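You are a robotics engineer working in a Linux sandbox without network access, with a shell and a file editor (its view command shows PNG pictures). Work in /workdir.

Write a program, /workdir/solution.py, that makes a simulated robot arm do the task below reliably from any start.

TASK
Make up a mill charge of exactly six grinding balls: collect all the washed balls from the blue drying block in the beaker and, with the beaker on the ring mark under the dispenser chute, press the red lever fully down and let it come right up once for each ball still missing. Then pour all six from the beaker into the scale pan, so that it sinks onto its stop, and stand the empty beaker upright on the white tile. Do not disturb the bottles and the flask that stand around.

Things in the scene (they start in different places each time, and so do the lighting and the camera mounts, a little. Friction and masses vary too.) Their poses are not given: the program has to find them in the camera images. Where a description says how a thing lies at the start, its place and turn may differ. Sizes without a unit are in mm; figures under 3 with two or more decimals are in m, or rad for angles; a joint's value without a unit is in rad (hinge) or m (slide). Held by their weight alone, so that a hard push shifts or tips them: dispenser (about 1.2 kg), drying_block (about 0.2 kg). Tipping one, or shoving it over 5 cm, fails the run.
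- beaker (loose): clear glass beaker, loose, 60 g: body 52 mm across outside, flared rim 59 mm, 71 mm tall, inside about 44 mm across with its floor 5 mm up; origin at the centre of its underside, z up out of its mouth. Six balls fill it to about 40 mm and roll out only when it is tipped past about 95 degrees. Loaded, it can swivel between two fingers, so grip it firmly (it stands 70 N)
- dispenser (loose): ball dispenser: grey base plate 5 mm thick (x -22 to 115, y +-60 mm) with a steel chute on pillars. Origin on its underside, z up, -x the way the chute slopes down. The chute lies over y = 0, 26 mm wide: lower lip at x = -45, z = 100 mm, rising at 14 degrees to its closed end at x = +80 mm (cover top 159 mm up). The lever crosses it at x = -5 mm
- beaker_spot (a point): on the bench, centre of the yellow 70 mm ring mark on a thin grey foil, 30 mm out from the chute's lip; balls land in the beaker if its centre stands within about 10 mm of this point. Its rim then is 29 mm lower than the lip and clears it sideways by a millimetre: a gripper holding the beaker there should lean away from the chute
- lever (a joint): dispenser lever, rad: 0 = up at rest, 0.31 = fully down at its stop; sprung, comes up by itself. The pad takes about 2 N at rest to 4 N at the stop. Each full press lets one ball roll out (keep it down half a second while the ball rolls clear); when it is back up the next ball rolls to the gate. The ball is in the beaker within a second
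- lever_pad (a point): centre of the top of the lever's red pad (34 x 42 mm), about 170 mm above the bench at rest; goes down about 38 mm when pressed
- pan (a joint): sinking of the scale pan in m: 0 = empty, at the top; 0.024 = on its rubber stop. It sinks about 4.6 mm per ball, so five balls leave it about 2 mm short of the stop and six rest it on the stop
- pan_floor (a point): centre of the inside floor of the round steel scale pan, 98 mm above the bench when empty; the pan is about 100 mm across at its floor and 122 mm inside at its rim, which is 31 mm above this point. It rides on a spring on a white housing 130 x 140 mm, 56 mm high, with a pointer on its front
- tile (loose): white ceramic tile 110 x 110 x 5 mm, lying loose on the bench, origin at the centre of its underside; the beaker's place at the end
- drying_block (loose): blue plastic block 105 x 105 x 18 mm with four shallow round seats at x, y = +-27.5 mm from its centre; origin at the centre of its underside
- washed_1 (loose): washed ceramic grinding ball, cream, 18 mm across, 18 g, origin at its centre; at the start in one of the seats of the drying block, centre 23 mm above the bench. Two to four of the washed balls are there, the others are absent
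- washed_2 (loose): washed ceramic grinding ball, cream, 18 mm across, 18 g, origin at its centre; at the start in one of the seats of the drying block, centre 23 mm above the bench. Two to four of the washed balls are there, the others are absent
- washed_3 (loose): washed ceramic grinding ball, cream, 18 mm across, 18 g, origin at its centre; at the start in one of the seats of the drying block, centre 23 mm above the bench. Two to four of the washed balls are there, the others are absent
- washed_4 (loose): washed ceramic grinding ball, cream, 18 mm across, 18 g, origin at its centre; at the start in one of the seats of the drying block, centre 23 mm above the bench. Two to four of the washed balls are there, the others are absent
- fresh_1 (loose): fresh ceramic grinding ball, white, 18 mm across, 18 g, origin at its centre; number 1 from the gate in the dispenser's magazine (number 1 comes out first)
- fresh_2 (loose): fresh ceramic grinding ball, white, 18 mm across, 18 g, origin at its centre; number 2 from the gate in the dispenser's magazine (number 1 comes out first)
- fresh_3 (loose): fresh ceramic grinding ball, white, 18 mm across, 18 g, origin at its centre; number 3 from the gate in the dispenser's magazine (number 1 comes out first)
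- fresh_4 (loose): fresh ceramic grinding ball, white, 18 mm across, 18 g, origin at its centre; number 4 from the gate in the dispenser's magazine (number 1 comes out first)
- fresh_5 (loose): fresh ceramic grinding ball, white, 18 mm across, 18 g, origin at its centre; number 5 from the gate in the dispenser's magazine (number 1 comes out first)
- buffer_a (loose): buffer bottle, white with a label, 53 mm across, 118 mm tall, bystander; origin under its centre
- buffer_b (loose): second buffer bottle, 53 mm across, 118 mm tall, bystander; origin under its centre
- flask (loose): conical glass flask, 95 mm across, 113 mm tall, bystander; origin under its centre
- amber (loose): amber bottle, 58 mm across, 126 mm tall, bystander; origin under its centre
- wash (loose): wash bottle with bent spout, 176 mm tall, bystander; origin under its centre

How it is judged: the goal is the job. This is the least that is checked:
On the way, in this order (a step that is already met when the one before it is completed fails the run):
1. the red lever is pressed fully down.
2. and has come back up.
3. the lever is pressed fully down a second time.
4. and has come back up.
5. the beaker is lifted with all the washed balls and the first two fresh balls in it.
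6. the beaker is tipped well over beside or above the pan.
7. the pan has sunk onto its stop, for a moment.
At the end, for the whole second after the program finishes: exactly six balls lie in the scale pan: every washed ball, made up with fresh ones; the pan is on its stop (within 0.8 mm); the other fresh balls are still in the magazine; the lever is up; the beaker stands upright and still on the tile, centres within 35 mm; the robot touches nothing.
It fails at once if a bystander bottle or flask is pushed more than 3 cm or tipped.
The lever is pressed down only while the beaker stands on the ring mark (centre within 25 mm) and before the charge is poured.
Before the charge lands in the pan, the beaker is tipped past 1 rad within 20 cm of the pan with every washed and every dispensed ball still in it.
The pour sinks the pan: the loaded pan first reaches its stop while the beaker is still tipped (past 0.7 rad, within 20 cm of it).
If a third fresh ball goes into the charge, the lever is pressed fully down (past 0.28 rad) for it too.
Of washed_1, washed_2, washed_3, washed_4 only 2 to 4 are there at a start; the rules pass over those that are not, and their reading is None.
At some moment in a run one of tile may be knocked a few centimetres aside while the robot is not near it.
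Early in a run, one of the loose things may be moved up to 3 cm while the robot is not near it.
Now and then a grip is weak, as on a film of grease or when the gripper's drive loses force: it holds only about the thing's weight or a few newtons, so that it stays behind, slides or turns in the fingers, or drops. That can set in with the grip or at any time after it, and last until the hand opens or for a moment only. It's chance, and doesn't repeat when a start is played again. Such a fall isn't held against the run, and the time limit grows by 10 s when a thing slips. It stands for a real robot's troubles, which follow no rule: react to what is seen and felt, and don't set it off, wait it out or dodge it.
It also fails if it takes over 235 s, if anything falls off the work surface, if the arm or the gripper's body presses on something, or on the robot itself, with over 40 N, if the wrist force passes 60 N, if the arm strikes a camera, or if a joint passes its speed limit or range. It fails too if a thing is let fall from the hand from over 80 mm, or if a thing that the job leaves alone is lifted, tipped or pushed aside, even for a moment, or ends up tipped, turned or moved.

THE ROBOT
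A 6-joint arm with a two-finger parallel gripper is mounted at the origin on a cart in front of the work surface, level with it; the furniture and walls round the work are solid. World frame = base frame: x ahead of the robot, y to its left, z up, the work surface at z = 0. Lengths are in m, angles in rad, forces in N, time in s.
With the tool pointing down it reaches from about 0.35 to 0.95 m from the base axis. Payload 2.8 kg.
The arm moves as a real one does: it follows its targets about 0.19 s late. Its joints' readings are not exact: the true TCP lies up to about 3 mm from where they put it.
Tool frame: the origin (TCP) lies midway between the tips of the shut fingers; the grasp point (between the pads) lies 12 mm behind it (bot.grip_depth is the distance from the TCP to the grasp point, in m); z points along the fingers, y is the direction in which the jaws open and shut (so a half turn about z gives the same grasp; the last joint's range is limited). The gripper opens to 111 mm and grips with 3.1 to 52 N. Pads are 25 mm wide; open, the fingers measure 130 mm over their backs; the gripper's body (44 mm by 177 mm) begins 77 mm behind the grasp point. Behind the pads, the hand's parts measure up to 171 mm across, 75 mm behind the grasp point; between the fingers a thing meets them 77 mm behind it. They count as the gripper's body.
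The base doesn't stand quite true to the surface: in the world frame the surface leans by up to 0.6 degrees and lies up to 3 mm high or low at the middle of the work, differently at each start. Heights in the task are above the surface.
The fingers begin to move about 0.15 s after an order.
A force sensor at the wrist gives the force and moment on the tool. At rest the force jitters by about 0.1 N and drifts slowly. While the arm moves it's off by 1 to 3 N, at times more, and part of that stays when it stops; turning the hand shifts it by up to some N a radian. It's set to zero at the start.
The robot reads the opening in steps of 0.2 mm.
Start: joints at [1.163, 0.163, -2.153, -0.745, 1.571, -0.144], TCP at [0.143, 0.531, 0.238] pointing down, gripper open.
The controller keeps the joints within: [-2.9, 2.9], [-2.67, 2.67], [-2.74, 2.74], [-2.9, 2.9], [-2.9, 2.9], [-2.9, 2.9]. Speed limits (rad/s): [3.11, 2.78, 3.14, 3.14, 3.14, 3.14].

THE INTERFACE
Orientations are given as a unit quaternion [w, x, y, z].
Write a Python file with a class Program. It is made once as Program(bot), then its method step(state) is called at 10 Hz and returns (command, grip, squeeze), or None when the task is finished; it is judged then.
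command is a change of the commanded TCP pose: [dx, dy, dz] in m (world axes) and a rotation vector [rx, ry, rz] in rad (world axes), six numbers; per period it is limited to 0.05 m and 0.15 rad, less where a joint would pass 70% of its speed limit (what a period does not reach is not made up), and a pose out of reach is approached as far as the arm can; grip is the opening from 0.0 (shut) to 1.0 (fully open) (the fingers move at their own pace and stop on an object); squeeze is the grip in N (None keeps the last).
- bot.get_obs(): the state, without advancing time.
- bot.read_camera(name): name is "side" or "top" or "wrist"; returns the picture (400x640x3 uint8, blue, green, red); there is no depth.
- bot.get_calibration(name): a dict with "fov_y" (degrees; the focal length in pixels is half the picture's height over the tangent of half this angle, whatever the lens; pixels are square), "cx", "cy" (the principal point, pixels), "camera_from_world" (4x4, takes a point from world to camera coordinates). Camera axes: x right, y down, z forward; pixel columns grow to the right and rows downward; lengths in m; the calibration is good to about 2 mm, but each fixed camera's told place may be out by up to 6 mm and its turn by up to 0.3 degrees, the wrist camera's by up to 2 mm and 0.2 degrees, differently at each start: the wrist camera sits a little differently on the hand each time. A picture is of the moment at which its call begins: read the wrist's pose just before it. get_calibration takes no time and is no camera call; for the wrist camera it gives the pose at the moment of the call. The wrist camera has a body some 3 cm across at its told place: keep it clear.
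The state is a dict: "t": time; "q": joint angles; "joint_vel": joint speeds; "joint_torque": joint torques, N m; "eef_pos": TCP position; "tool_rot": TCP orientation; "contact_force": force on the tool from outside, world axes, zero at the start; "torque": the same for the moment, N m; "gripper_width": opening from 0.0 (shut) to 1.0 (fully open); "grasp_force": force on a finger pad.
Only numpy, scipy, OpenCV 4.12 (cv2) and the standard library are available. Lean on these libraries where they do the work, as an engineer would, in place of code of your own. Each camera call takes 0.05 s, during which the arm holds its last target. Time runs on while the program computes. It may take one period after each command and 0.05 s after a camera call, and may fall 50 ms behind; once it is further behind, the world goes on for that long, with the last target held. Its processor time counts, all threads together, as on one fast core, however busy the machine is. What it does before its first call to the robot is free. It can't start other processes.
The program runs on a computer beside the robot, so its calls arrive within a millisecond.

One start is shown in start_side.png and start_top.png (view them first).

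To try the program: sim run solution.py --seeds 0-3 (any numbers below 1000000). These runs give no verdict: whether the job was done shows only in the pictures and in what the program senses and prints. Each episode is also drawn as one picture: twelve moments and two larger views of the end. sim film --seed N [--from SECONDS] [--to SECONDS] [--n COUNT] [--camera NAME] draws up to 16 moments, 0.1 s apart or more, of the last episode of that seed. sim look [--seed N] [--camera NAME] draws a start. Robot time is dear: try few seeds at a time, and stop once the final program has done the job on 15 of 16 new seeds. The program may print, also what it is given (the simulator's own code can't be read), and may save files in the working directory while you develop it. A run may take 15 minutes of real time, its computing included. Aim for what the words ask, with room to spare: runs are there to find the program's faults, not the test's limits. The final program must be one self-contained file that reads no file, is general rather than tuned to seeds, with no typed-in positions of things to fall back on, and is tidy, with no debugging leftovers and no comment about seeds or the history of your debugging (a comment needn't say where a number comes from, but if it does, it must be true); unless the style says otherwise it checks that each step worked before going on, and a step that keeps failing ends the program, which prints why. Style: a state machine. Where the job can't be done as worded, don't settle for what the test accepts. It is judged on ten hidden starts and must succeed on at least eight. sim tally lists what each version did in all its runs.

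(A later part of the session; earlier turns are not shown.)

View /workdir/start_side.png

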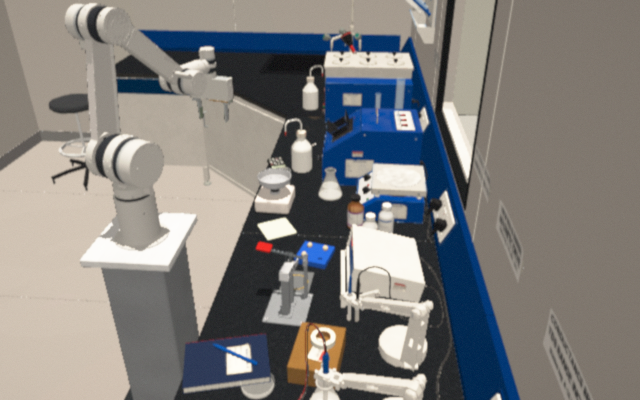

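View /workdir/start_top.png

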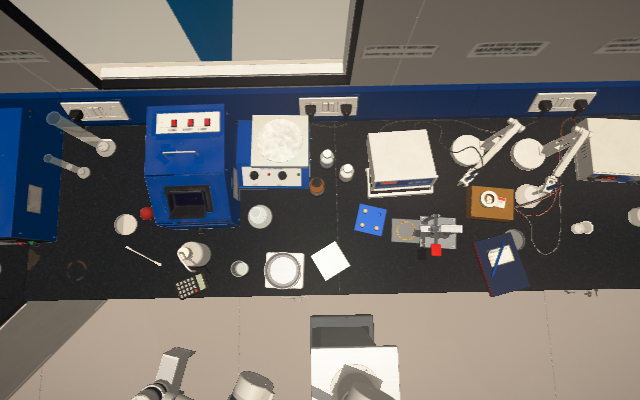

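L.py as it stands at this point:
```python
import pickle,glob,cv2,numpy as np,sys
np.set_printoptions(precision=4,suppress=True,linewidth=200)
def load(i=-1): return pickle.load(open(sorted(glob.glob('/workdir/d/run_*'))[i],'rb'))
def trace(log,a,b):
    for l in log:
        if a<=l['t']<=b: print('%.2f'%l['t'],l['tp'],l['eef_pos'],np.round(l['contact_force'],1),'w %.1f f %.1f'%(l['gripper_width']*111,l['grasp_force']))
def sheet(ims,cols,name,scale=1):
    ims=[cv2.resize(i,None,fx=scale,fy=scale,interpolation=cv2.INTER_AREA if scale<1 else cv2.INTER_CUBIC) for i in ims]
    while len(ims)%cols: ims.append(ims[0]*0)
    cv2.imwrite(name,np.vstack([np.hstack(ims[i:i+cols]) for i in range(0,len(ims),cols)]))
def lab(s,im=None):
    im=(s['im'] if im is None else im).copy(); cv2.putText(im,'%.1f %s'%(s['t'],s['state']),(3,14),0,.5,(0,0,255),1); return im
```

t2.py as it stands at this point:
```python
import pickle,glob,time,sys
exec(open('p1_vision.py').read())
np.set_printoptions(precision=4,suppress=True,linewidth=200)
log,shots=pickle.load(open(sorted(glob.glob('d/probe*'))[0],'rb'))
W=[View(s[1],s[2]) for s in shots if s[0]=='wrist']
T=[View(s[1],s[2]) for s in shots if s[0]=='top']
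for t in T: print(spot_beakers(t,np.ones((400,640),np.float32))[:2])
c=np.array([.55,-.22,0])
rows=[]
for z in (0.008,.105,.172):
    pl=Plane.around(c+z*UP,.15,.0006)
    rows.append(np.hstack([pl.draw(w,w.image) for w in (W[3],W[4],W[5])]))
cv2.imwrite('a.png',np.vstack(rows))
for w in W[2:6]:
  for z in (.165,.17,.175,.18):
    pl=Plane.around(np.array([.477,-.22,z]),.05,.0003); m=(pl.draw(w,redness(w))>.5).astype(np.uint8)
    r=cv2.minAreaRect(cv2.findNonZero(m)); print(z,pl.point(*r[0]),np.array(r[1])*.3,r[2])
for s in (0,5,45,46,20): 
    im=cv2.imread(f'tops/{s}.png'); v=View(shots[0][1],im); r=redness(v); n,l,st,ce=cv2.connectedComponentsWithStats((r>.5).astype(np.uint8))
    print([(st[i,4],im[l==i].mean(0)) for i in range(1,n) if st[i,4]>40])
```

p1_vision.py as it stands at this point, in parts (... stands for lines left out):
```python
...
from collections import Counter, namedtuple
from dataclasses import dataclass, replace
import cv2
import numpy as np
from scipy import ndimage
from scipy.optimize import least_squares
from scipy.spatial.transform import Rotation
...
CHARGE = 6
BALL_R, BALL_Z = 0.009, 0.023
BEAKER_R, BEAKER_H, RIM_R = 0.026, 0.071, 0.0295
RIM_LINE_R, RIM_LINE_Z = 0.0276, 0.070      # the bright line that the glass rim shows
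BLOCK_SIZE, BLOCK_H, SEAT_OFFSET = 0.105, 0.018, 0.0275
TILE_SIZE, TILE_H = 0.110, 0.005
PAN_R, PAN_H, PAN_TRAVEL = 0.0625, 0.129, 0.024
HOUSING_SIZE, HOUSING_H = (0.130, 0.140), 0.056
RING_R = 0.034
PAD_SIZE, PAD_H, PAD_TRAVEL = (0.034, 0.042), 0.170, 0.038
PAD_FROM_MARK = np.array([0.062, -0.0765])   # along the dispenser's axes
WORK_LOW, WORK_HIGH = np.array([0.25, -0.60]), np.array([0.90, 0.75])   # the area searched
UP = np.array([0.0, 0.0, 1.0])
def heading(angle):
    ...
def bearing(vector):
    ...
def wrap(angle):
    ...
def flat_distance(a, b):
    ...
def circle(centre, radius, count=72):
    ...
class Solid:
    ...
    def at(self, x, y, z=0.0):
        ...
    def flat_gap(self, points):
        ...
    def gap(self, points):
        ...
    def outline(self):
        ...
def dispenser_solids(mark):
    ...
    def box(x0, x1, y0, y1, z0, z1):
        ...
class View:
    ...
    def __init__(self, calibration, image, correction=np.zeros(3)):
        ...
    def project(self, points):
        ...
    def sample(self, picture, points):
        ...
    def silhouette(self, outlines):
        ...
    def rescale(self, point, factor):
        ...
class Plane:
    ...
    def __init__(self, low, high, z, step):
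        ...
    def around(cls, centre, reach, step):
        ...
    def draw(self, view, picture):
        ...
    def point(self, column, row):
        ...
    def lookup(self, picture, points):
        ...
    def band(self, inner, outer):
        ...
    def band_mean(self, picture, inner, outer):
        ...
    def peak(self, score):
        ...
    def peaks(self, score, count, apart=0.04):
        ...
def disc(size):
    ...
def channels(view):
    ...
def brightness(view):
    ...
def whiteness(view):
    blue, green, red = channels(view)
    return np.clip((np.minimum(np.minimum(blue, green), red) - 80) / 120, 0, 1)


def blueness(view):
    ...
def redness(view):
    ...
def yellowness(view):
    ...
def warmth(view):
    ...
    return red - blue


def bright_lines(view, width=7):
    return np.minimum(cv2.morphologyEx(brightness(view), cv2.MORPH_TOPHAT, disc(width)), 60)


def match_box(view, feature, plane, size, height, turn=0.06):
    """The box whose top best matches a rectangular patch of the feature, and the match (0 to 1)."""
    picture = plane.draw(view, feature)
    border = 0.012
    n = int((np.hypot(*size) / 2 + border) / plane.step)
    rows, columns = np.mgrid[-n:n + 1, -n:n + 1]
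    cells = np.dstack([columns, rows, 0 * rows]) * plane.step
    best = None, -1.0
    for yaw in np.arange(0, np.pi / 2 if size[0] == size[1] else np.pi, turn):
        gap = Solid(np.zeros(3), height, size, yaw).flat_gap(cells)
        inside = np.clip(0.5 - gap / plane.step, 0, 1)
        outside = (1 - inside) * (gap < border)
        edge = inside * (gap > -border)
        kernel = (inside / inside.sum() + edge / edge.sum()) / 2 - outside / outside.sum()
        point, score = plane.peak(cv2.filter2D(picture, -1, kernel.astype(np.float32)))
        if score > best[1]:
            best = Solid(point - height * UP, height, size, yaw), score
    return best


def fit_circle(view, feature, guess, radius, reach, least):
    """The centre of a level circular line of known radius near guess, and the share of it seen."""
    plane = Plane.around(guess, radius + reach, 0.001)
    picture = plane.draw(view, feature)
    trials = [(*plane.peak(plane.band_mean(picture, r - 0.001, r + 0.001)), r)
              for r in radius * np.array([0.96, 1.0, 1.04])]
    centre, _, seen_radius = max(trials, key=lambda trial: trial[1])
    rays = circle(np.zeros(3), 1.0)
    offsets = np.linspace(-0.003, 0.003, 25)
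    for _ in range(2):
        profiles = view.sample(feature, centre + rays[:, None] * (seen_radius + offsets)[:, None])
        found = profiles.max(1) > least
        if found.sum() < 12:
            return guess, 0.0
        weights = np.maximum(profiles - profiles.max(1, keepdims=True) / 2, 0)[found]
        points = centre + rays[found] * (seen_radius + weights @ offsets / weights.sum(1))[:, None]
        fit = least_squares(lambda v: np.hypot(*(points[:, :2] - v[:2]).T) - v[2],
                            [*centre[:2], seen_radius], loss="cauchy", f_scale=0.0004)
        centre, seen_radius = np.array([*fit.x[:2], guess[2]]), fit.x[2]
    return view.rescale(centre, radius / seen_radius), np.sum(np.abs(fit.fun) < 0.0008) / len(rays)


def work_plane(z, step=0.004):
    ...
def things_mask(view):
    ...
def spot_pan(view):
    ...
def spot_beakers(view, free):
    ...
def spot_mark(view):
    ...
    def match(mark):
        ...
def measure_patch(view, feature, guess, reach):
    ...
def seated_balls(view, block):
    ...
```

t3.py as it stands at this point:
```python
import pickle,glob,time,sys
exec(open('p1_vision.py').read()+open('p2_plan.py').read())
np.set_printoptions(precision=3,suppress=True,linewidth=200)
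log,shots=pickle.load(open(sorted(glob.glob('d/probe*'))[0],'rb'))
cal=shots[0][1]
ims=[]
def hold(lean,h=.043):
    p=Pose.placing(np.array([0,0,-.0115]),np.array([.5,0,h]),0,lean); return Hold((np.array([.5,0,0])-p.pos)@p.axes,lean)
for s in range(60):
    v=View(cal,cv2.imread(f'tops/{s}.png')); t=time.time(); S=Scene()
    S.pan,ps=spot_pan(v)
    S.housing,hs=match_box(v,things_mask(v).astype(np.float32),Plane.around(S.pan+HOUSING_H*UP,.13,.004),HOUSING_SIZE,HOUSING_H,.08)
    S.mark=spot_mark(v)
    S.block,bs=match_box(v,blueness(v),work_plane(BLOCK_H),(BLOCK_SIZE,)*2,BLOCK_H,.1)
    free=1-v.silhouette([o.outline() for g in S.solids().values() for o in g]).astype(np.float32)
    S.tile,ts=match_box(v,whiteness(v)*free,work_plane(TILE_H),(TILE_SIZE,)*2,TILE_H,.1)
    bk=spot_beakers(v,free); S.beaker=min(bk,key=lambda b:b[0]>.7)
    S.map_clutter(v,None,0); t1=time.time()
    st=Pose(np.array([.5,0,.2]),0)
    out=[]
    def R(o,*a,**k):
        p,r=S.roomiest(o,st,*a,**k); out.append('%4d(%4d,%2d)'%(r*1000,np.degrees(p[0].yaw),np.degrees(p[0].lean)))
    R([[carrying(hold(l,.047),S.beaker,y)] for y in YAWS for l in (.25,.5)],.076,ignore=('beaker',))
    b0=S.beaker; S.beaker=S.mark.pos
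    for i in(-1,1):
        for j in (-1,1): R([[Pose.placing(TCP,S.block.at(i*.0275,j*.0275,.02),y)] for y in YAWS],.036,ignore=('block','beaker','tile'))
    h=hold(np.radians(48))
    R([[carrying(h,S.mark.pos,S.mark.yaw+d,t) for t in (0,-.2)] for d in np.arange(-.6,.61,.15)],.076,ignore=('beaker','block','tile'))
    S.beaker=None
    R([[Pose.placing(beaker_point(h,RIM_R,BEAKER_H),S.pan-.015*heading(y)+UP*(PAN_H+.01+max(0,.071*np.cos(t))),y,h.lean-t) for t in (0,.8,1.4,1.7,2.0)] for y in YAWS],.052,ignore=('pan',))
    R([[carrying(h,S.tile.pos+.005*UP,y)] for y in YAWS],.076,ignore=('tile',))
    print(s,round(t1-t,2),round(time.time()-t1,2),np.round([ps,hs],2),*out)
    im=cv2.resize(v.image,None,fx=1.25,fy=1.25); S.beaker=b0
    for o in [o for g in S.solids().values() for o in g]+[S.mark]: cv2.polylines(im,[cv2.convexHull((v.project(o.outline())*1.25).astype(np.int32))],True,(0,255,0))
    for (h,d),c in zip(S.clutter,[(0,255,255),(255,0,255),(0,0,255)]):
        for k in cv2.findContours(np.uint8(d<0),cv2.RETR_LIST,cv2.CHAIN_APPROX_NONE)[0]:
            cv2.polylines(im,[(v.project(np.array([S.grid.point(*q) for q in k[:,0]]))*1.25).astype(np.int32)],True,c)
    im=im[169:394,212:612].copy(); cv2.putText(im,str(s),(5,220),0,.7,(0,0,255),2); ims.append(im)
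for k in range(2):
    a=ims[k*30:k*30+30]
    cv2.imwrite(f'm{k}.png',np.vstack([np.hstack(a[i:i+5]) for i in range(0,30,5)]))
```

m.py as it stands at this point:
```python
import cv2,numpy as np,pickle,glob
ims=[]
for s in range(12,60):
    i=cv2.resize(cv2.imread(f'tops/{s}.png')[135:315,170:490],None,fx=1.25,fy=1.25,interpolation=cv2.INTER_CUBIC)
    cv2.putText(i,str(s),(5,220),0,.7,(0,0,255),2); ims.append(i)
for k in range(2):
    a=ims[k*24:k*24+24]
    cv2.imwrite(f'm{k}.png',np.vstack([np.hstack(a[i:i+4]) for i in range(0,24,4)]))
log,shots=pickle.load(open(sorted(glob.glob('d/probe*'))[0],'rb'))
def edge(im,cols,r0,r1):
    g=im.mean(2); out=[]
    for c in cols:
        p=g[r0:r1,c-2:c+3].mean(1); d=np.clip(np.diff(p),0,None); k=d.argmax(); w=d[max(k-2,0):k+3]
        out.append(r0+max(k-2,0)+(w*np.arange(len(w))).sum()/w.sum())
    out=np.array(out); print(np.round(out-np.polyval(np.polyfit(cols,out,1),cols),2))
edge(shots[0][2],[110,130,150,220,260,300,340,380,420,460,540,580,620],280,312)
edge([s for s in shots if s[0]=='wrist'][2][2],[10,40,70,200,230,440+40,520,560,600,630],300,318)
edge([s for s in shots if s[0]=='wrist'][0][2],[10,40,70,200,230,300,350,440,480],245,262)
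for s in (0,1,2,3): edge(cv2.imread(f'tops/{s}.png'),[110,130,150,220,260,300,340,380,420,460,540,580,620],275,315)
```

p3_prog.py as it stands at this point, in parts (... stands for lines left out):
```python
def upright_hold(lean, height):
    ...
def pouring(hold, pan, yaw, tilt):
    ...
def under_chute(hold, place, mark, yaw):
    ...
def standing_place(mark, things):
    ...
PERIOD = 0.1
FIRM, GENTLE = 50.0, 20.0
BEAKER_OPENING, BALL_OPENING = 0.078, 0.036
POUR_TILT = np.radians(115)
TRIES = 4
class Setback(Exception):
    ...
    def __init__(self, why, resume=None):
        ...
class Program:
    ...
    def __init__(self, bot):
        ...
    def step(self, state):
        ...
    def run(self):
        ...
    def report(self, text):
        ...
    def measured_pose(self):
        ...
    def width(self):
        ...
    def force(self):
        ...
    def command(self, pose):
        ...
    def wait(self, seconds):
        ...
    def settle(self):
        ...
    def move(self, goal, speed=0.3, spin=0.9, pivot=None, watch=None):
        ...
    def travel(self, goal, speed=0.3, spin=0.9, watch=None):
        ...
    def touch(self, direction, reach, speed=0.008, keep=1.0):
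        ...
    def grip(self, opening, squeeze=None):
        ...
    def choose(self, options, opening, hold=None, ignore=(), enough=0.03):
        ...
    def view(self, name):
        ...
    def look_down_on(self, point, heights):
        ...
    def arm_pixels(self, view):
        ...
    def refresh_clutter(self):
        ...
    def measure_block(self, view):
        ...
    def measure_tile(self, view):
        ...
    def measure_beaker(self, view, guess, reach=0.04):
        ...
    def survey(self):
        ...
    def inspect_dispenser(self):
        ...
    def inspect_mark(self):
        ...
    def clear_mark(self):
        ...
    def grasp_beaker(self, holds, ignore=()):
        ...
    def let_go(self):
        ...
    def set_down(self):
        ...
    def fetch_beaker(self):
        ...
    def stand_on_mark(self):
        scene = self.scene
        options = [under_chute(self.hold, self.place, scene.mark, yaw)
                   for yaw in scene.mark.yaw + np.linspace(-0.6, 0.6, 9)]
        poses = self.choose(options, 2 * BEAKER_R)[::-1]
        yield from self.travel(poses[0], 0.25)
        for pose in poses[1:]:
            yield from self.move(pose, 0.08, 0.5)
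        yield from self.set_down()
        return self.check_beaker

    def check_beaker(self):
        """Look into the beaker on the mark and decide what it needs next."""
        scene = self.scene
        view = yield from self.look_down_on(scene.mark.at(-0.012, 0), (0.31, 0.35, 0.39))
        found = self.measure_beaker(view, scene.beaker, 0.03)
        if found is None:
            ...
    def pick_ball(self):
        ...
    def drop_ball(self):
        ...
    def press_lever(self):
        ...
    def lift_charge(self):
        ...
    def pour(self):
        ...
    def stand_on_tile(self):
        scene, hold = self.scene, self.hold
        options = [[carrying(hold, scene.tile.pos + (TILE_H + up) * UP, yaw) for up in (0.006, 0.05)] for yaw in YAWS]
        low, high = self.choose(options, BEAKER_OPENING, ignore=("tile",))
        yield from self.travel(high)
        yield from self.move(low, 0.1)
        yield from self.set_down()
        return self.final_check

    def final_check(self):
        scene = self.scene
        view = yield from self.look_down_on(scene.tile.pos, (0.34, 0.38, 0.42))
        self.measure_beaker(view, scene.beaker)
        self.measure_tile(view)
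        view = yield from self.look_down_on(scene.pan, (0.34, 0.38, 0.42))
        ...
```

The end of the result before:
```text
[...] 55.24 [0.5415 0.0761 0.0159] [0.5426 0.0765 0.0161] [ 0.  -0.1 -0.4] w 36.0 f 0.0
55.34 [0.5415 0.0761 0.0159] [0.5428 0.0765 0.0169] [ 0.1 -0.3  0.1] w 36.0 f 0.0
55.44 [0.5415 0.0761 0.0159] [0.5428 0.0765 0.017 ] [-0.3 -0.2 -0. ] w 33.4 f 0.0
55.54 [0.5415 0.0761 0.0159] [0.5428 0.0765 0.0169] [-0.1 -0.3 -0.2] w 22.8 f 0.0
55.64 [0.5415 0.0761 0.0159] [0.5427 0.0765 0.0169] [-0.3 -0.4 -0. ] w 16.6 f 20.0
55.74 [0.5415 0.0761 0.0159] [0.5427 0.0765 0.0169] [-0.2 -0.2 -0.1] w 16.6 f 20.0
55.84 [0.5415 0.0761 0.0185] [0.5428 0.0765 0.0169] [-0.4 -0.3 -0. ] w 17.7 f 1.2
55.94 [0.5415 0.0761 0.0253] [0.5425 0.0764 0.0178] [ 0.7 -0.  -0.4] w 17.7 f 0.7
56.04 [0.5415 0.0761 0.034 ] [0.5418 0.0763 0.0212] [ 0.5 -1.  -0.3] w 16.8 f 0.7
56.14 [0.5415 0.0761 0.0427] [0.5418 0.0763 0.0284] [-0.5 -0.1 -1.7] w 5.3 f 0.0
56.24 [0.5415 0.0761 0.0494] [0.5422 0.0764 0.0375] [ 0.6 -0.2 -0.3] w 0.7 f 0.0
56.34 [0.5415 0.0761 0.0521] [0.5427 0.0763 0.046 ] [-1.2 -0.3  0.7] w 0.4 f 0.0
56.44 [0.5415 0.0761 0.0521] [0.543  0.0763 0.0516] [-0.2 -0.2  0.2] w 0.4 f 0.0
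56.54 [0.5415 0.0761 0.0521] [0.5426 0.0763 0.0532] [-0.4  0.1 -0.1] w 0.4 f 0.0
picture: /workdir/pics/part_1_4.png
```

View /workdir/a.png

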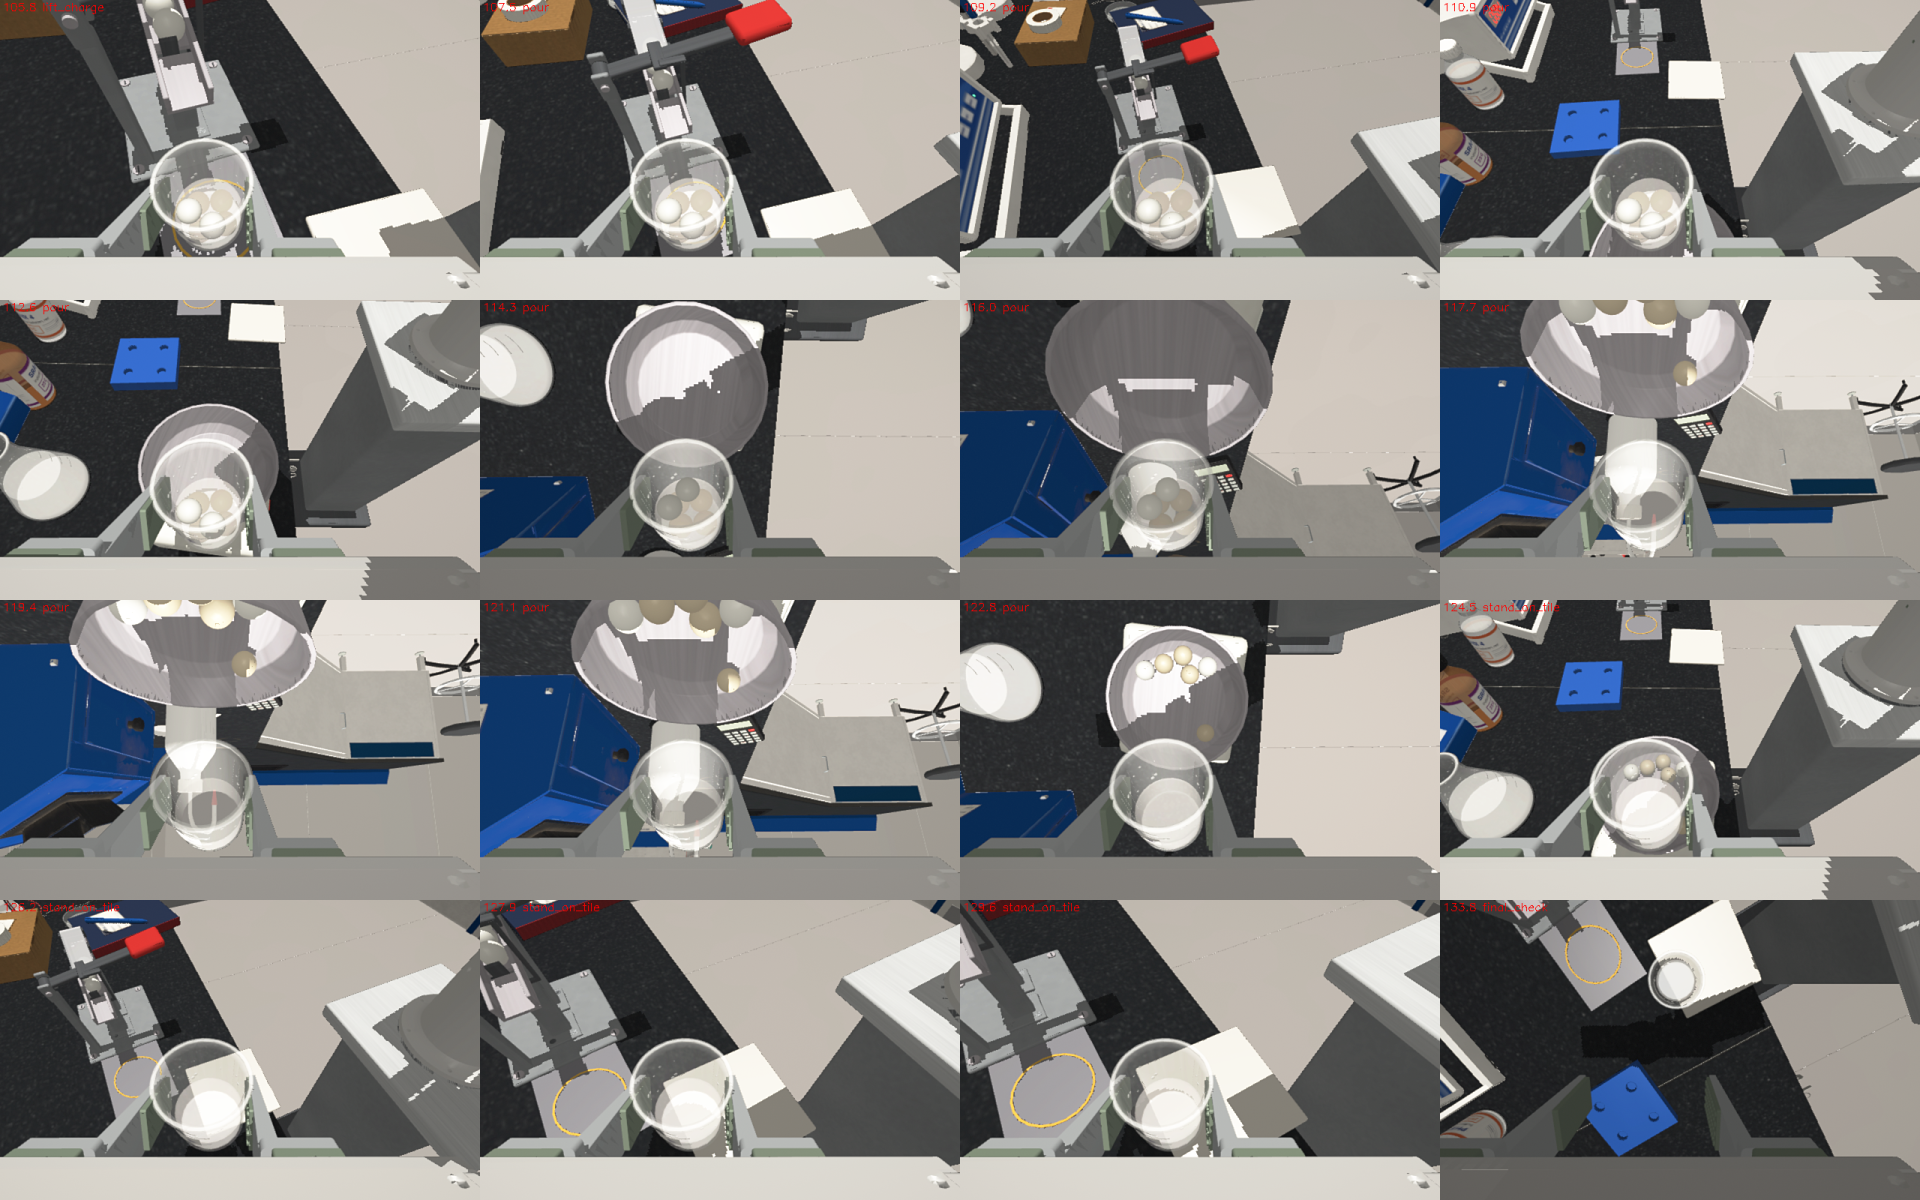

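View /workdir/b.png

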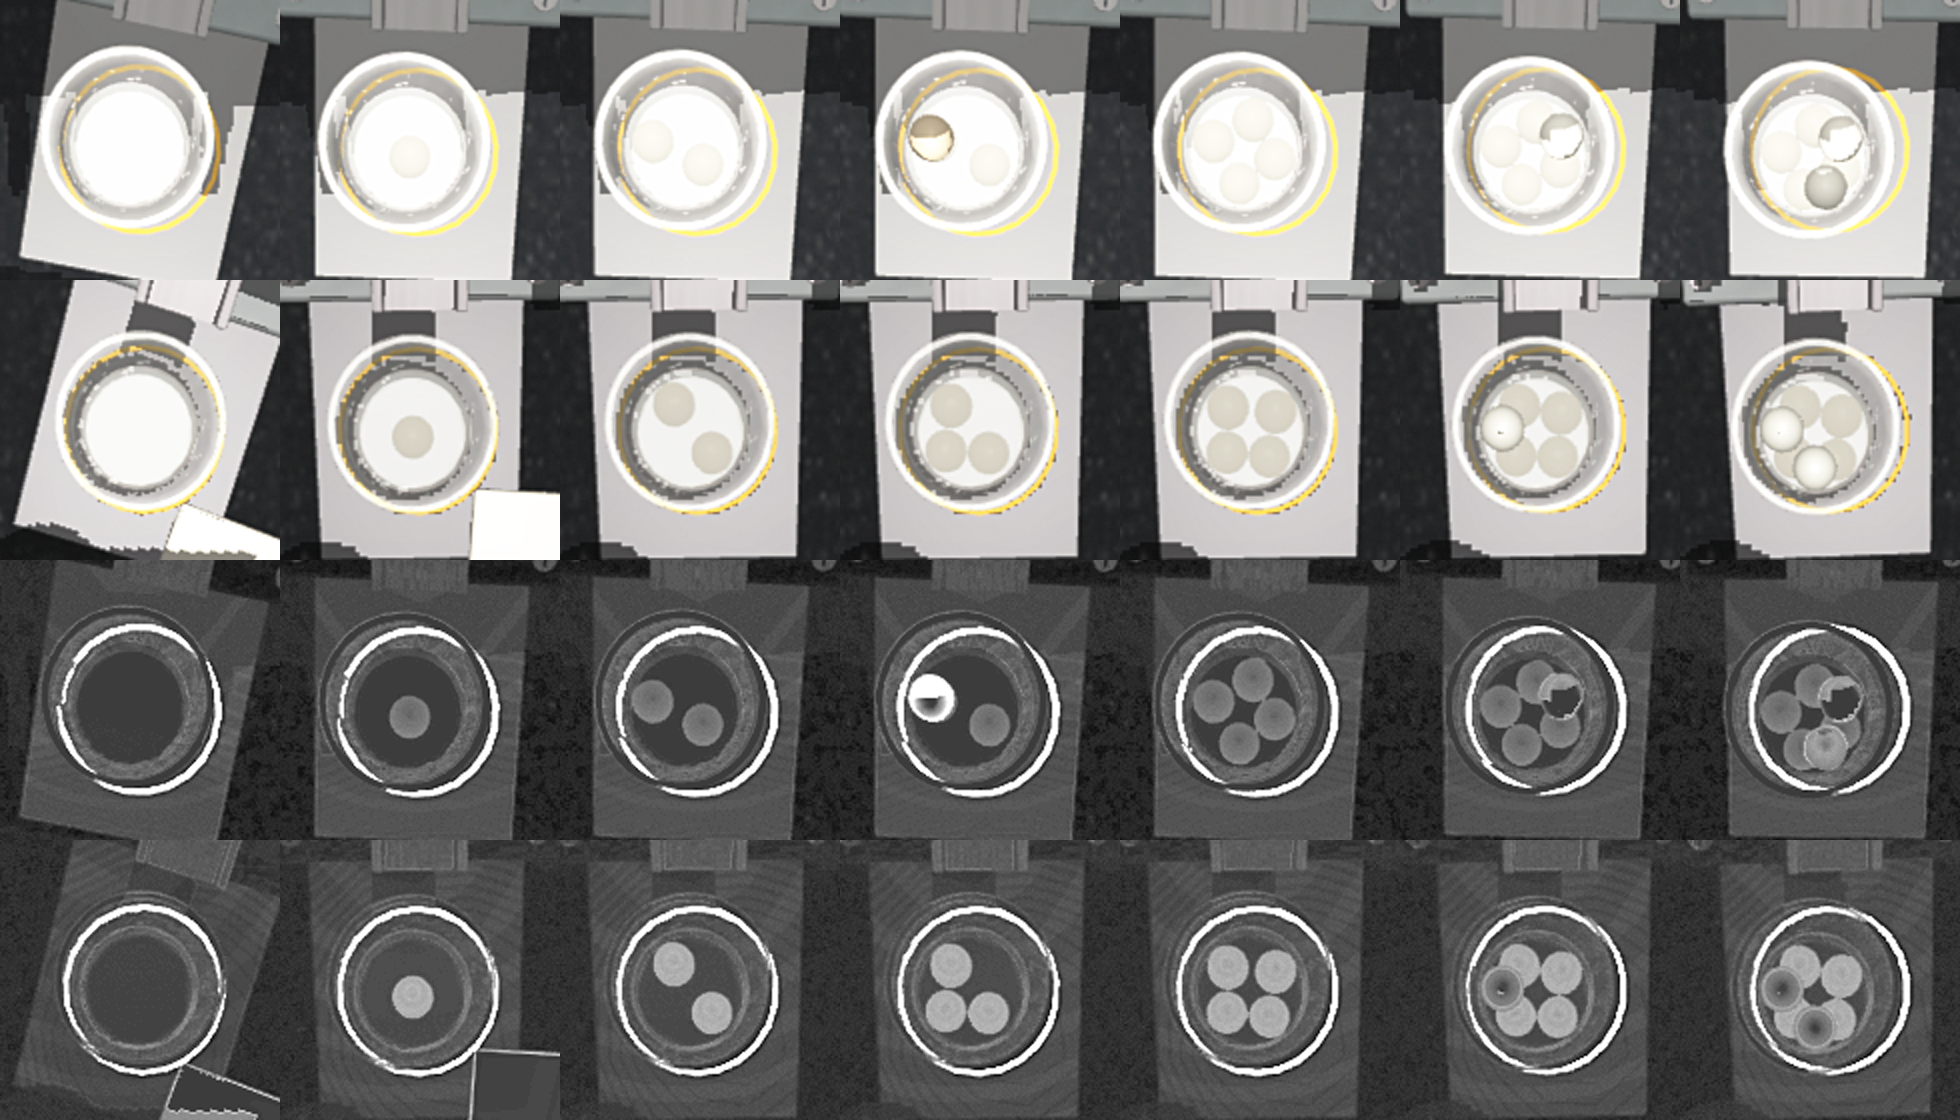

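```bash
cd /workdir; python3 - <<'E'
s=open('p1_vision.py').read()
a=s.index("def match_box");b=s.index("def fit_circle")
s=s[:a]+'''def edge_flux(picture, faint):
    """A field whose sum over a patch is the length of its outline that is brighter on the inside."""
    smooth = cv2.GaussianBlur(picture, (0, 0), 1.0)
    rows, columns = np.gradient(smooth)
    strength = np.hypot(rows, columns) + faint
    return -np.gradient(rows / strength, axis=0) - np.gradient(columns / strength, axis=1)


def match_box(view, feature, plane, size, height):
    """The box whose top best matches a rectangular patch of the feature, and the match (0 to 1)."""
    flux = edge_flux(plane.draw(view, feature), 0.02) * plane.step / (2 * sum(size))
    n = int(np.hypot(*size) / 2 / plane.step) + 2
    rows, columns = np.mgrid[-n:n + 1, -n:n + 1]
    cells = np.dstack([columns, rows, 0 * rows]) * plane.step
    best = None, -np.inf
    for yaw in np.arange(0, np.pi / 2 if size[0] == size[1] else np.pi, 20 * plane.step):
        inside = np.clip(0.5 - Solid(np.zeros(3), height, size, yaw).flat_gap(cells) / plane.step, 0, 1)
        point, score = plane.peak(cv2.filter2D(flux, -1, np.float32(inside)))
        if score > best[1]:
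            best = Solid(point - height * UP, height, size, yaw), score
    return best


'''+s[b:]
s=s.replace("return np.clip((np.minimum(np.minimum(blue, green), red) - 80) / 120, 0, 1)","return np.log(np.maximum(np.minimum(np.minimum(blue, green), red), 50)) / 1.5")
s+='''

def pan_balls(view, pan):
    """How many round outlines of a ball's size lie in the sunken pan."""
    plane = Plane.around(pan + (PAN_H - PAN_TRAVEL - 0.031 + BALL_R) * UP, 0.07, 0.00075)
    ring = plane.band(BALL_R - 0.0006, BALL_R + 0.0006)
    n = len(ring) // 2
    angle = 2 * np.arctan2(*np.mgrid[-n:n + 1, -n:n + 1]).astype(np.float32)
    along, across, total = 0, 0, 12
    for picture in (brightness(view), 3 * warmth(view)):
        rows, columns = np.gradient(cv2.GaussianBlur(plane.draw(view, picture), (0, 0), 0.8))
        along, across = along + columns ** 2 - rows ** 2, across + 2 * rows * columns
        total = total + rows ** 2 + columns ** 2
    score = cv2.filter2D(along / total, -1, ring * np.cos(angle)) + cv2.filter2D(across / total, -1, ring * np.sin(angle))
    return [(round(value, 2), round(flat_distance(point, pan), 3)) for point, value in plane.peaks(score, 9, 0.014)]
'''
open('p1_vision.py','w').write(s)
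E
cat > t4.py <<'E'
from L import *
import time
exec(open('p1_vision.py').read()+open('p2_plan.py').read()+open('p3_prog.py').read())
log,shots=pickle.load(open(sorted(glob.glob('d/probe*'))[0],'rb'))
cal=shots[0][1]
for s in range(60):
    v=View(cal,cv2.imread(f'tops/{s}.png')); S=Scene()
    S.pan,ps=spot_pan(v)
    S.housing,hs=match_box(v,whiteness(v),Plane.around(S.pan+HOUSING_H*UP,.13,.004),HOUSING_SIZE,HOUSING_H)
    S.mark=spot_mark(v)
    S.block,bs=match_box(v,blueness(v),work_plane(BLOCK_H),(BLOCK_SIZE,)*2,BLOCK_H)
    S.tile,ts=match_box(v,whiteness(v),work_plane(TILE_H),(TILE_SIZE,)*2,TILE_H)
    print(s,np.round([hs,bs,ts],2),(S.housing.pos-S.pan)[:2],S.tile.pos[:2],end=' | ' if s%2==0 else '\n')
for i in (-3,-2,-1):
    log,sh,m=load(i)
    for s in sh:
        v=View(s['cal'],s['im'])
        if s['cam']=='top' or s['state']=='final_check':
            t,sc=match_box(v,whiteness(v),Plane.around(s['tile']+TILE_H*UP,.15,.004 if s['cam']=='top' else .002),(TILE_SIZE,)*2,TILE_H); print(s['cam'],'%.0f'%s['t'],t.pos[:2],'%.2f'%sc,end='; ')
    print()
    print(pan_balls(View(sh[-1]['cal'],sh[-1]['im']),sh[-1]['pan']))
E
python3 t4.py
```

View /workdir/pics/part_1_4.png

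```text
0 [0.87 0.91 0.91] [0.002 0.002] [0.43  0.048] | 1 [0.87 0.89 0.9 ] [0.002 0.002] [0.522 0.036]
2 [0.83 0.91 0.91] [0.002 0.006] [0.538 0.056] | 3 [0.86 0.9  0.88] [0.002 0.002] [ 0.45  -0.076]
4 [0.87 0.91 0.9 ] [-0.002  0.002] [0.45  0.028] | 5 [0.87 0.9  0.89] [-0.002 -0.002] [ 0.446 -0.088]
6 [0.86 0.91 0.9 ] [ 0.002 -0.002] [0.502 0.064] | 7 [0.86 0.9  0.91] [0.002 0.002] [0.486 0.044]
8 [0.89 0.9  0.91] [-0.002  0.002] [ 0.462 -0.004] | 9 [0.85 0.9  0.91] [-0.002 -0.002] [0.458 0.108]
10 [0.88 0.91 0.91] [-0.002 -0.002] [ 0.554 -0.068] | 11 [0.86 0.91 0.91] [-0.002  0.002] [ 0.47  -0.016]
12 [0.86 0.9  0.91] [-0.002  0.002] [ 0.498 -0.032] | 13 [0.77 0.91 0.83] [-0.002 -0.006] [0.598 0.06 ]
14 [0.87 0.9  0.91] [-0.006 -0.002] [0.558 0.14 ] | 15 [0.86 0.91 0.9 ] [-0.002 -0.002] [0.442 0.112]
16 [0.88 0.9  0.91] [ 0.002 -0.002] [0.49  0.108] | 17 [0.85 0.9  0.88] [0.002 0.002] [0.47 0.  ]
18 [0.87 0.91 0.91] [-0.002 -0.002] [0.45  0.064] | 19 [0.86 0.9  0.91] [-0.002  0.002] [0.494 0.136]
20 [0.89 0.91 0.91] [-0.002 -0.002] [0.446 0.068] | 21 [0.87 0.9  0.9 ] [0.002 0.002] [0.418 0.088]
22 [0.84 0.89 0.89] [ 0.002 -0.002] [0.47 0.  ] | 23 [0.84 0.9  0.87] [-0.002  0.01 ] [0.446 0.14 ]
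24 [0.87 0.91 0.91] [0.006 0.002] [0.474 0.06 ] | 25 [0.86 0.9  0.9 ] [0.002 0.002] [ 0.458 -0.04 ]
26 [0.88 0.91 0.9 ] [-0.002 -0.002] [ 0.438 -0.06 ] | 27 [0.88 0.91 0.9 ] [ 0.002 -0.002] [0.482 0.056]
28 [0.88 0.91 0.91] [0.002 0.002] [0.518 0.02 ] | 29 [0.88 0.9  0.91] [-0.002 -0.002] [0.418 0.132]
30 [0.85 0.9  0.91] [-0.002 -0.002] [ 0.446 -0.06 ] | 31 [0.87 0.91 0.91] [ 0.002 -0.002] [0.474 0.04 ]
32 [0.89 0.9  0.91] [0.002 0.002] [ 0.546 -0.036] | 33 [0.88 0.91 0.91] [-0.002 -0.006] [ 0.43  -0.116]
34 [0.84 0.91 0.9 ] [ 0.002 -0.002] [ 0.466 -0.004] | 35 [0.84 0.91 0.9 ] [-0.002  0.006] [0.442 0.064]
36 [0.84 0.91 0.91] [-0.002 -0.002] [0.442 0.012] | 37 [0.87 0.9  0.87] [0.002 0.002] [ 0.47  -0.052]
38 [0.85 0.91 0.9 ] [-0.002  0.002] [0.442 0.064] | 39 [0.87 0.91 0.91] [ 0.002 -0.002] [ 0.582 -0.044]
40 [0.86 0.9  0.9 ] [-0.002 -0.002] [0.434 0.04 ] | 41 [0.86 0.9  0.9 ] [-0.002  0.002] [0.534 0.1  ]
42 [0.85 0.9  0.9 ] [-0.002 -0.002] [0.454 0.096] | 43 [0.87 0.91 0.91] [0.002 0.002] [ 0.498 -0.064]
44 [0.87 0.91 0.91] [ 0.002 -0.002] [ 0.474 -0.068] | 45 [0.82 0.91 0.88] [-0.002  0.006] [0.566 0.12 ]
46 [0.86 0.9  0.9 ] [-0.002 -0.002] [ 0.562 -0.068] | 47 [0.88 0.9  0.91] [-0.002 -0.002] [0.534 0.02 ]
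48 [0.86 0.91 0.91] [0.006 0.002] [ 0.47 -0.12] | 49 [0.88 0.9  0.91] [-0.002  0.002] [0.45 0.12]
50 [0.87 0.9  0.91] [0.002 0.002] [ 0.486 -0.032] | 51 [0.88 0.9  0.91] [-0.002  0.002] [0.506 0.02 ]
52 [0.88 0.91 0.89] [-0.002  0.002] [ 0.498 -0.08 ] | 53 [0.89 0.9  0.91] [ 0.002 -0.002] [ 0.462 -0.012]
54 [0.86 0.9  0.89] [0.002 0.002] [0.462 0.064] | 55 [0.78 0.9  0.81] [0.002 0.002] [ 0.498 -0.024]
56 [0.88 0.9  0.9 ] [ 0.002 -0.002] [ 0.45  -0.032] | 57 [0.86 0.9  0.91] [-0.006 -0.002] [0.422 0.108]
58 [0.86 0.91 0.9 ] [-0.002  0.002] [0.546 0.14 ] | 59 [0.87 0.91 0.9 ] [-0.002  0.002] [ 0.442 -0.096]
top 6 [0.484 0.042] 0.91; top 23 [0.484 0.042] 0.91; top 25 [0.484 0.042] 0.91; top 31 [0.552 0.186] 0.70; top 41 [0.452 0.002] 0.91; top 42 [0.452 0.006] 0.90; top 54 [0.452 0.002] 0.91; top 55 [0.452 0.006] 0.90; top 67 [0.452 0.002] 0.91; top 69 [0.452 0.006] 0.90; top 81 [0.452 0.002] 0.91; 
[(0.0, np.float64(0.099)), (0.0, np.float64(0.099)), (0.0, np.float64(0.099)), (0.0, np.float64(0.099)), (0.0, np.float64(0.099)), (0.0, np.float64(0.099)), (0.0, np.float64(0.099)), (0.0, np.float64(0.099)), (0.0, np.float64(0.099))]
top 6 [0.516 0.066] 0.91; top 8 [0.516 0.066] 0.91; top 26 [0.516 0.066] 0.91; top 27 [0.516 0.066] 0.91; top 36 [0.516 0.066] 0.91; top 38 [0.516 0.066] 0.91; top 47 [0.552 0.042] 0.91; top 48 [0.552 0.042] 0.91; top 58 [0.552 0.042] 0.91; top 59 [0.552 0.042] 0.91; top 71 [0.552 0.042] 0.91; top 80 [0.552 0.042] 0.91; top 91 [0.552 0.042] 0.91; top 122 [0.556 0.042] 0.88; wrist 124 [0.548 0.04 ] 0.86; top 124 [0.6855 0.191 ] 0.97; wrist 126 [0.5555 0.175 ] 0.34; 
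[(0.96, np.float64(0.025)), (0.96, np.float64(0.037)), (0.94, np.float64(0.037)), (0.93, np.float64(0.019)), (0.81, np.float64(0.043)), (0.77, np.float64(0.04)), (0.4, np.float64(0.073)), (0.39, np.float64(0.071)), (0.38, np.float64(0.037))]
top 6 [0.576 0.046] 0.77; top 7 [ 0.432  -0.0715] 0.68; top 25 [0.576  0.0485] 0.73; top 27 [0.576  0.0445] 0.73; top 37 [0.576  0.0445] 0.74; top 38 [0.576  0.0445] 0.75; top 48 [0.576  0.0485] 0.80; top 50 [0.576  0.0445] 0.81; top 57 [0.44   0.0805] 0.79; top 67 [0.576  0.0485] 0.56; top 68 [ 0.576  -0.2195] 0.58; top 79 [ 0.52   -0.1795] 0.53; top 89 [ 0.388  -0.0755] 0.65; top 99 [ 0.388  -0.0755] 0.64; top 132 [ 0.508  -0.1835] 0.60; wrist 134 [ 0.382  -0.0735] 0.79; top 134 [ 0.37   -0.0745] 0.51; wrist 136 [ 0.234  -0.2225] 0.00; 
[(0.96, np.float64(0.038)), (0.92, np.float64(0.04)), (0.9, np.float64(0.043)), (0.86, np.float64(0.026)), (0.72, np.float64(0.044)), (0.71, np.float64(0.041)), (0.38, np.float64(0.075)), (0.36, np.float64(0.072)), (0.34, np.float64(0.076))]
```

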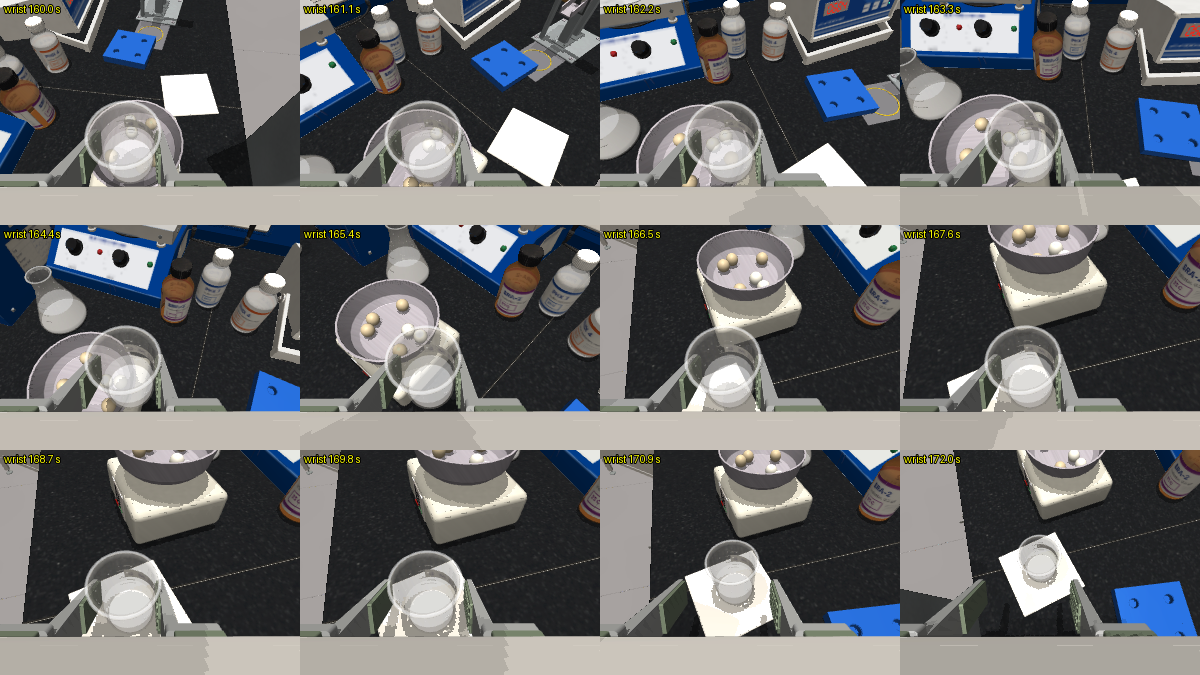

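```bash
cd /workdir; cat > t5.py <<'E'
from L import *
import time
from scipy.optimize import minimize
exec(open('p1_vision.py').read()+open('p2_plan.py').read()+open('p3_prog.py').read())
def bright_lines(view, width=7):
    grey = brightness(view)
    closed = cv2.morphologyEx(grey, cv2.MORPH_CLOSE, disc(width))
    return np.minimum(cv2.morphologyEx(grey, cv2.MORPH_TOPHAT, disc(width)) + (closed - grey) * (closed > 245)*0, 60)
RING=circle(np.zeros(3),1,40)
def match(view,lines,grey,rim,lean):
    c,s=np.cos(lean)[:,None],np.sin(lean)[:,None]; z=0*c
    ahead,up=np.hstack([c,z,s]),np.hstack([s,z,-c])
    rays=RING[:,:1]*ahead[:,None]+RING[:,1:2]*np.array([0,1,0])
    a=view.sample(lines,rim[:,None]+RIM_LINE_R*rays).mean(1)
    fl=(rim-(RIM_LINE_Z-.005)*up)[:,None]
    b=np.clip(view.sample(grey,fl+.0205*rays)-view.sample(grey,fl+.027*rays),-30,30).mean(1)
    return a,b
ims=[]
for i in (-3,-2,-1):
    log,sh,m=load(i)
    s0=sh[0]; T=np.eye(4); T[:3,:3]=Rotation.from_quat(s0['obs']['tool_rot'],scalar_first=True).as_matrix(); T[:3,3]=s0['obs']['eef_pos']
    cal=dict(s0['cal'],camera_from_world=s0['cal']['camera_from_world']@T)
    for s in [s for s in sh if s['hold'] and s['cam']=='wrist'][::3]:
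        h=Hold(*s['hold']); v=View(cal,s['im']); t=time.time()
        lines=cv2.GaussianBlur(np.minimum(bright_lines(v,11),40),(0,0),1.5); grey=cv2.GaussianBlur(brightness(v),(0,0),1)
        rim0=beaker_point(h,0,RIM_LINE_Z)
        sw,al,ac,y=np.mgrid[-1.3:1.31:.13,0:.036:.004,-.008:.0081:.002,-.002:.0021:.002].reshape(4,-1)
        lean=h.lean+sw; rim=np.c_[al*np.sin(lean)+ac*np.cos(lean),y,-.0115-al*np.cos(lean)+ac*np.sin(lean)]
        a,b=match(v,lines,grey,rim,lean); k=np.argmax(a+.5*b); t1=time.time()-t
        def f(x): a,b=match(v,lines,grey,x[None,:3]*.002,x[3:]*.1); return -(a+.5*b)[0]
        x0=np.r_[rim[k]/.002,lean[k]/.1]
        r=minimize(f,x0,method='Nelder-Mead',options=dict(initial_simplex=x0+np.vstack([np.zeros(4),np.eye(4)*.5]),xatol=.1,fatol=.2))
        print(i,'%.1f'%s['t'],'%.3f %.3f'%(t1,time.time()-t),'rim err',(r.x[:3]*.002-rim0)*1000,'lean err %.2f'%(r.x[3]*.1-h.lean),np.round(match(v,lines,grey,r.x[None,:3]*.002,r.x[3:]*.1),1).ravel())
for i in (-3,-2,-1):
    log,sh,m=load(i); prev=None
    for s in [s for s in sh if s['state']=='check_beaker' and s['cam']=='wrist']:
        v=View(s['cal'],s['im']); rim,seen=fit_circle(v,bright_lines(v),s['beaker']+RIM_LINE_Z*UP,RIM_LINE_R,.03,12)
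        pl=Plane.around(rim-.052*UP,.019,.001); cur=np.dstack([pl.draw(v,brightness(v)),pl.draw(v,warmth(v))])
        if prev is not None:
            d=cv2.blur(np.abs(cur-prev),(3,3)); inside=np.hypot(*np.mgrid[-19:20,-19:20])<19
            ch=np.uint8(((d[...,0]>8)|(d[...,1]>3))&inside); print('%.2f %.2f'%(ch.sum()/254,cv2.morphologyEx(ch,cv2.MORPH_OPEN,disc(7)).sum()/254),end=' | ')
        prev=cur
    print()
E
python3 t5.py
```

```text
-3 13.2 0.055 0.061 rim err [-1.6511 -2.1686  1.0928] lean err -0.04 [36.4 30. ]
-3 15.8 0.043 0.048 rim err [-1.2699 -2.2574  0.7291] lean err -0.01 [32.7 29.5]
-3 18.3 0.046 0.050 rim err [-1.086  -2.1703  0.9477] lean err 0.04 [35.8 29.7]
-3 20.9 0.044 0.048 rim err [-1.4758 -2.2299  1.1446] lean err -0.01 [36.  29.5]
-2 14.9 0.050 0.055 rim err [-0.8007 -0.9758  1.887 ] lean err 0.05 [34.8 30. ]
-2 17.5 0.045 0.050 rim err [-0.7868 -1.1035  1.8353] lean err 0.04 [31.4 28.9]
-2 20.0 0.044 0.048 rim err [-0.8732 -1.0508  2.0342] lean err 0.05 [34.6 28.6]
-2 22.6 0.045 0.048 rim err [-0.8336 -1.0763  1.5902] lean err 0.05 [30.2 22.6]
-2 25.1 0.044 0.048 rim err [ 1.3361 -3.4289 -1.3602] lean err -0.09 [32.7 16. ]
-2 98.6 0.043 0.047 rim err [-1.9098 -0.2975  2.6684] lean err 0.00 [29.  18.7]
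-2 101.1 0.044 0.048 rim err [-2.1645 -0.2399  3.1549] lean err -0.01 [36.7 20.8]
-2 103.7 0.044 0.047 rim err [-2.2537 -0.4749  3.263 ] lean err -0.02 [32.4 19.8]
-2 106.2 0.042 0.046 rim err [-2.8021 -0.4105  2.7593] lean err 0.01 [29.5 15. ]
-2 108.8 0.044 0.047 rim err [-2.424  -0.3688  2.8997] lean err 0.00 [25.6  8.8]
-2 111.3 0.044 0.048 rim err [-2.183  -0.3543  2.8151] lean err 0.01 [28.3  8.7]
-2 113.9 0.045 0.048 rim err [-2.5342 -0.4863  2.3079] lean err 0.02 [28.2  7.9]
-2 116.4 0.043 0.047 rim err [-2.0327 -0.3586  2.7959] lean err -0.01 [28.1 28.6]
-2 119.0 0.044 0.050 rim err [-2.2055 -0.5543  3.2466] lean err -0.01 [24.  25.9]
-1 15.0 0.039 0.044 rim err [-1.7821 -1.0894  2.4699] lean err 0.06 [34.4 30. ]
-1 17.6 0.039 0.043 rim err [-1.7422 -1.1911  2.1047] lean err 0.05 [33.1 30. ]
-1 20.1 0.039 0.043 rim err [-1.4202 -0.8775  1.8306] lean err 0.06 [32.8 30. ]
-1 22.7 0.039 0.043 rim err [-1.0937 -0.9718  1.397 ] lean err 0.07 [32.2 29.8]
-1 105.8 0.038 0.043 rim err [-1.4392 -0.6404  1.5919] lean err 0.02 [35.3 20.1]
-1 108.4 0.040 0.045 rim err [-1.1668 -0.5339  1.0211] lean err 0.03 [35.1 19.8]
-1 110.9 0.038 0.043 rim err [-1.9711 -0.6848  2.3102] lean err -0.01 [35.7 27.4]
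-1 113.5 0.039 0.043 rim err [-2.2249 -0.7182  2.1932] lean err -0.08 [26.1 20.3]
-1 116.0 0.038 0.043 rim err [-2.332  -0.5182  0.1965] lean err 0.03 [25.1 10.7]
-1 118.6 0.038 0.042 rim err [-1.5681 -0.246  -0.4141] lean err 0.10 [21.6  8.8]
-1 121.1 0.038 0.042 rim err [-2.8009 -0.7735  1.4881] lean err 0.01 [24.   7.8]
-1 123.7 0.038 0.041 rim err [-1.8047 -0.5727  1.7127] lean err -0.01 [25.5 27.9]
-1 126.2 0.038 0.042 rim err [-1.598  -0.6949  1.4763] lean err 0.00 [28.8 26.6]
-1 128.8 0.039 0.042 rim err [-1.9026 -0.6372  2.2553] lean err -0.00 [28.8 24.7]
1.15 1.14 | 2.03 1.70 | 2.76 2.17 | 2.85 1.93 | 
1.01 1.01 | 2.03 1.84 | 1.45 0.92 | 3.11 2.63 | 1.70 0.76 | 1.54 0.99 | 
1.43 1.32 | 2.44 2.39 | 1.67 1.00 | 1.97 1.10 | 1.81 0.87 | 1.35 0.98 |
```

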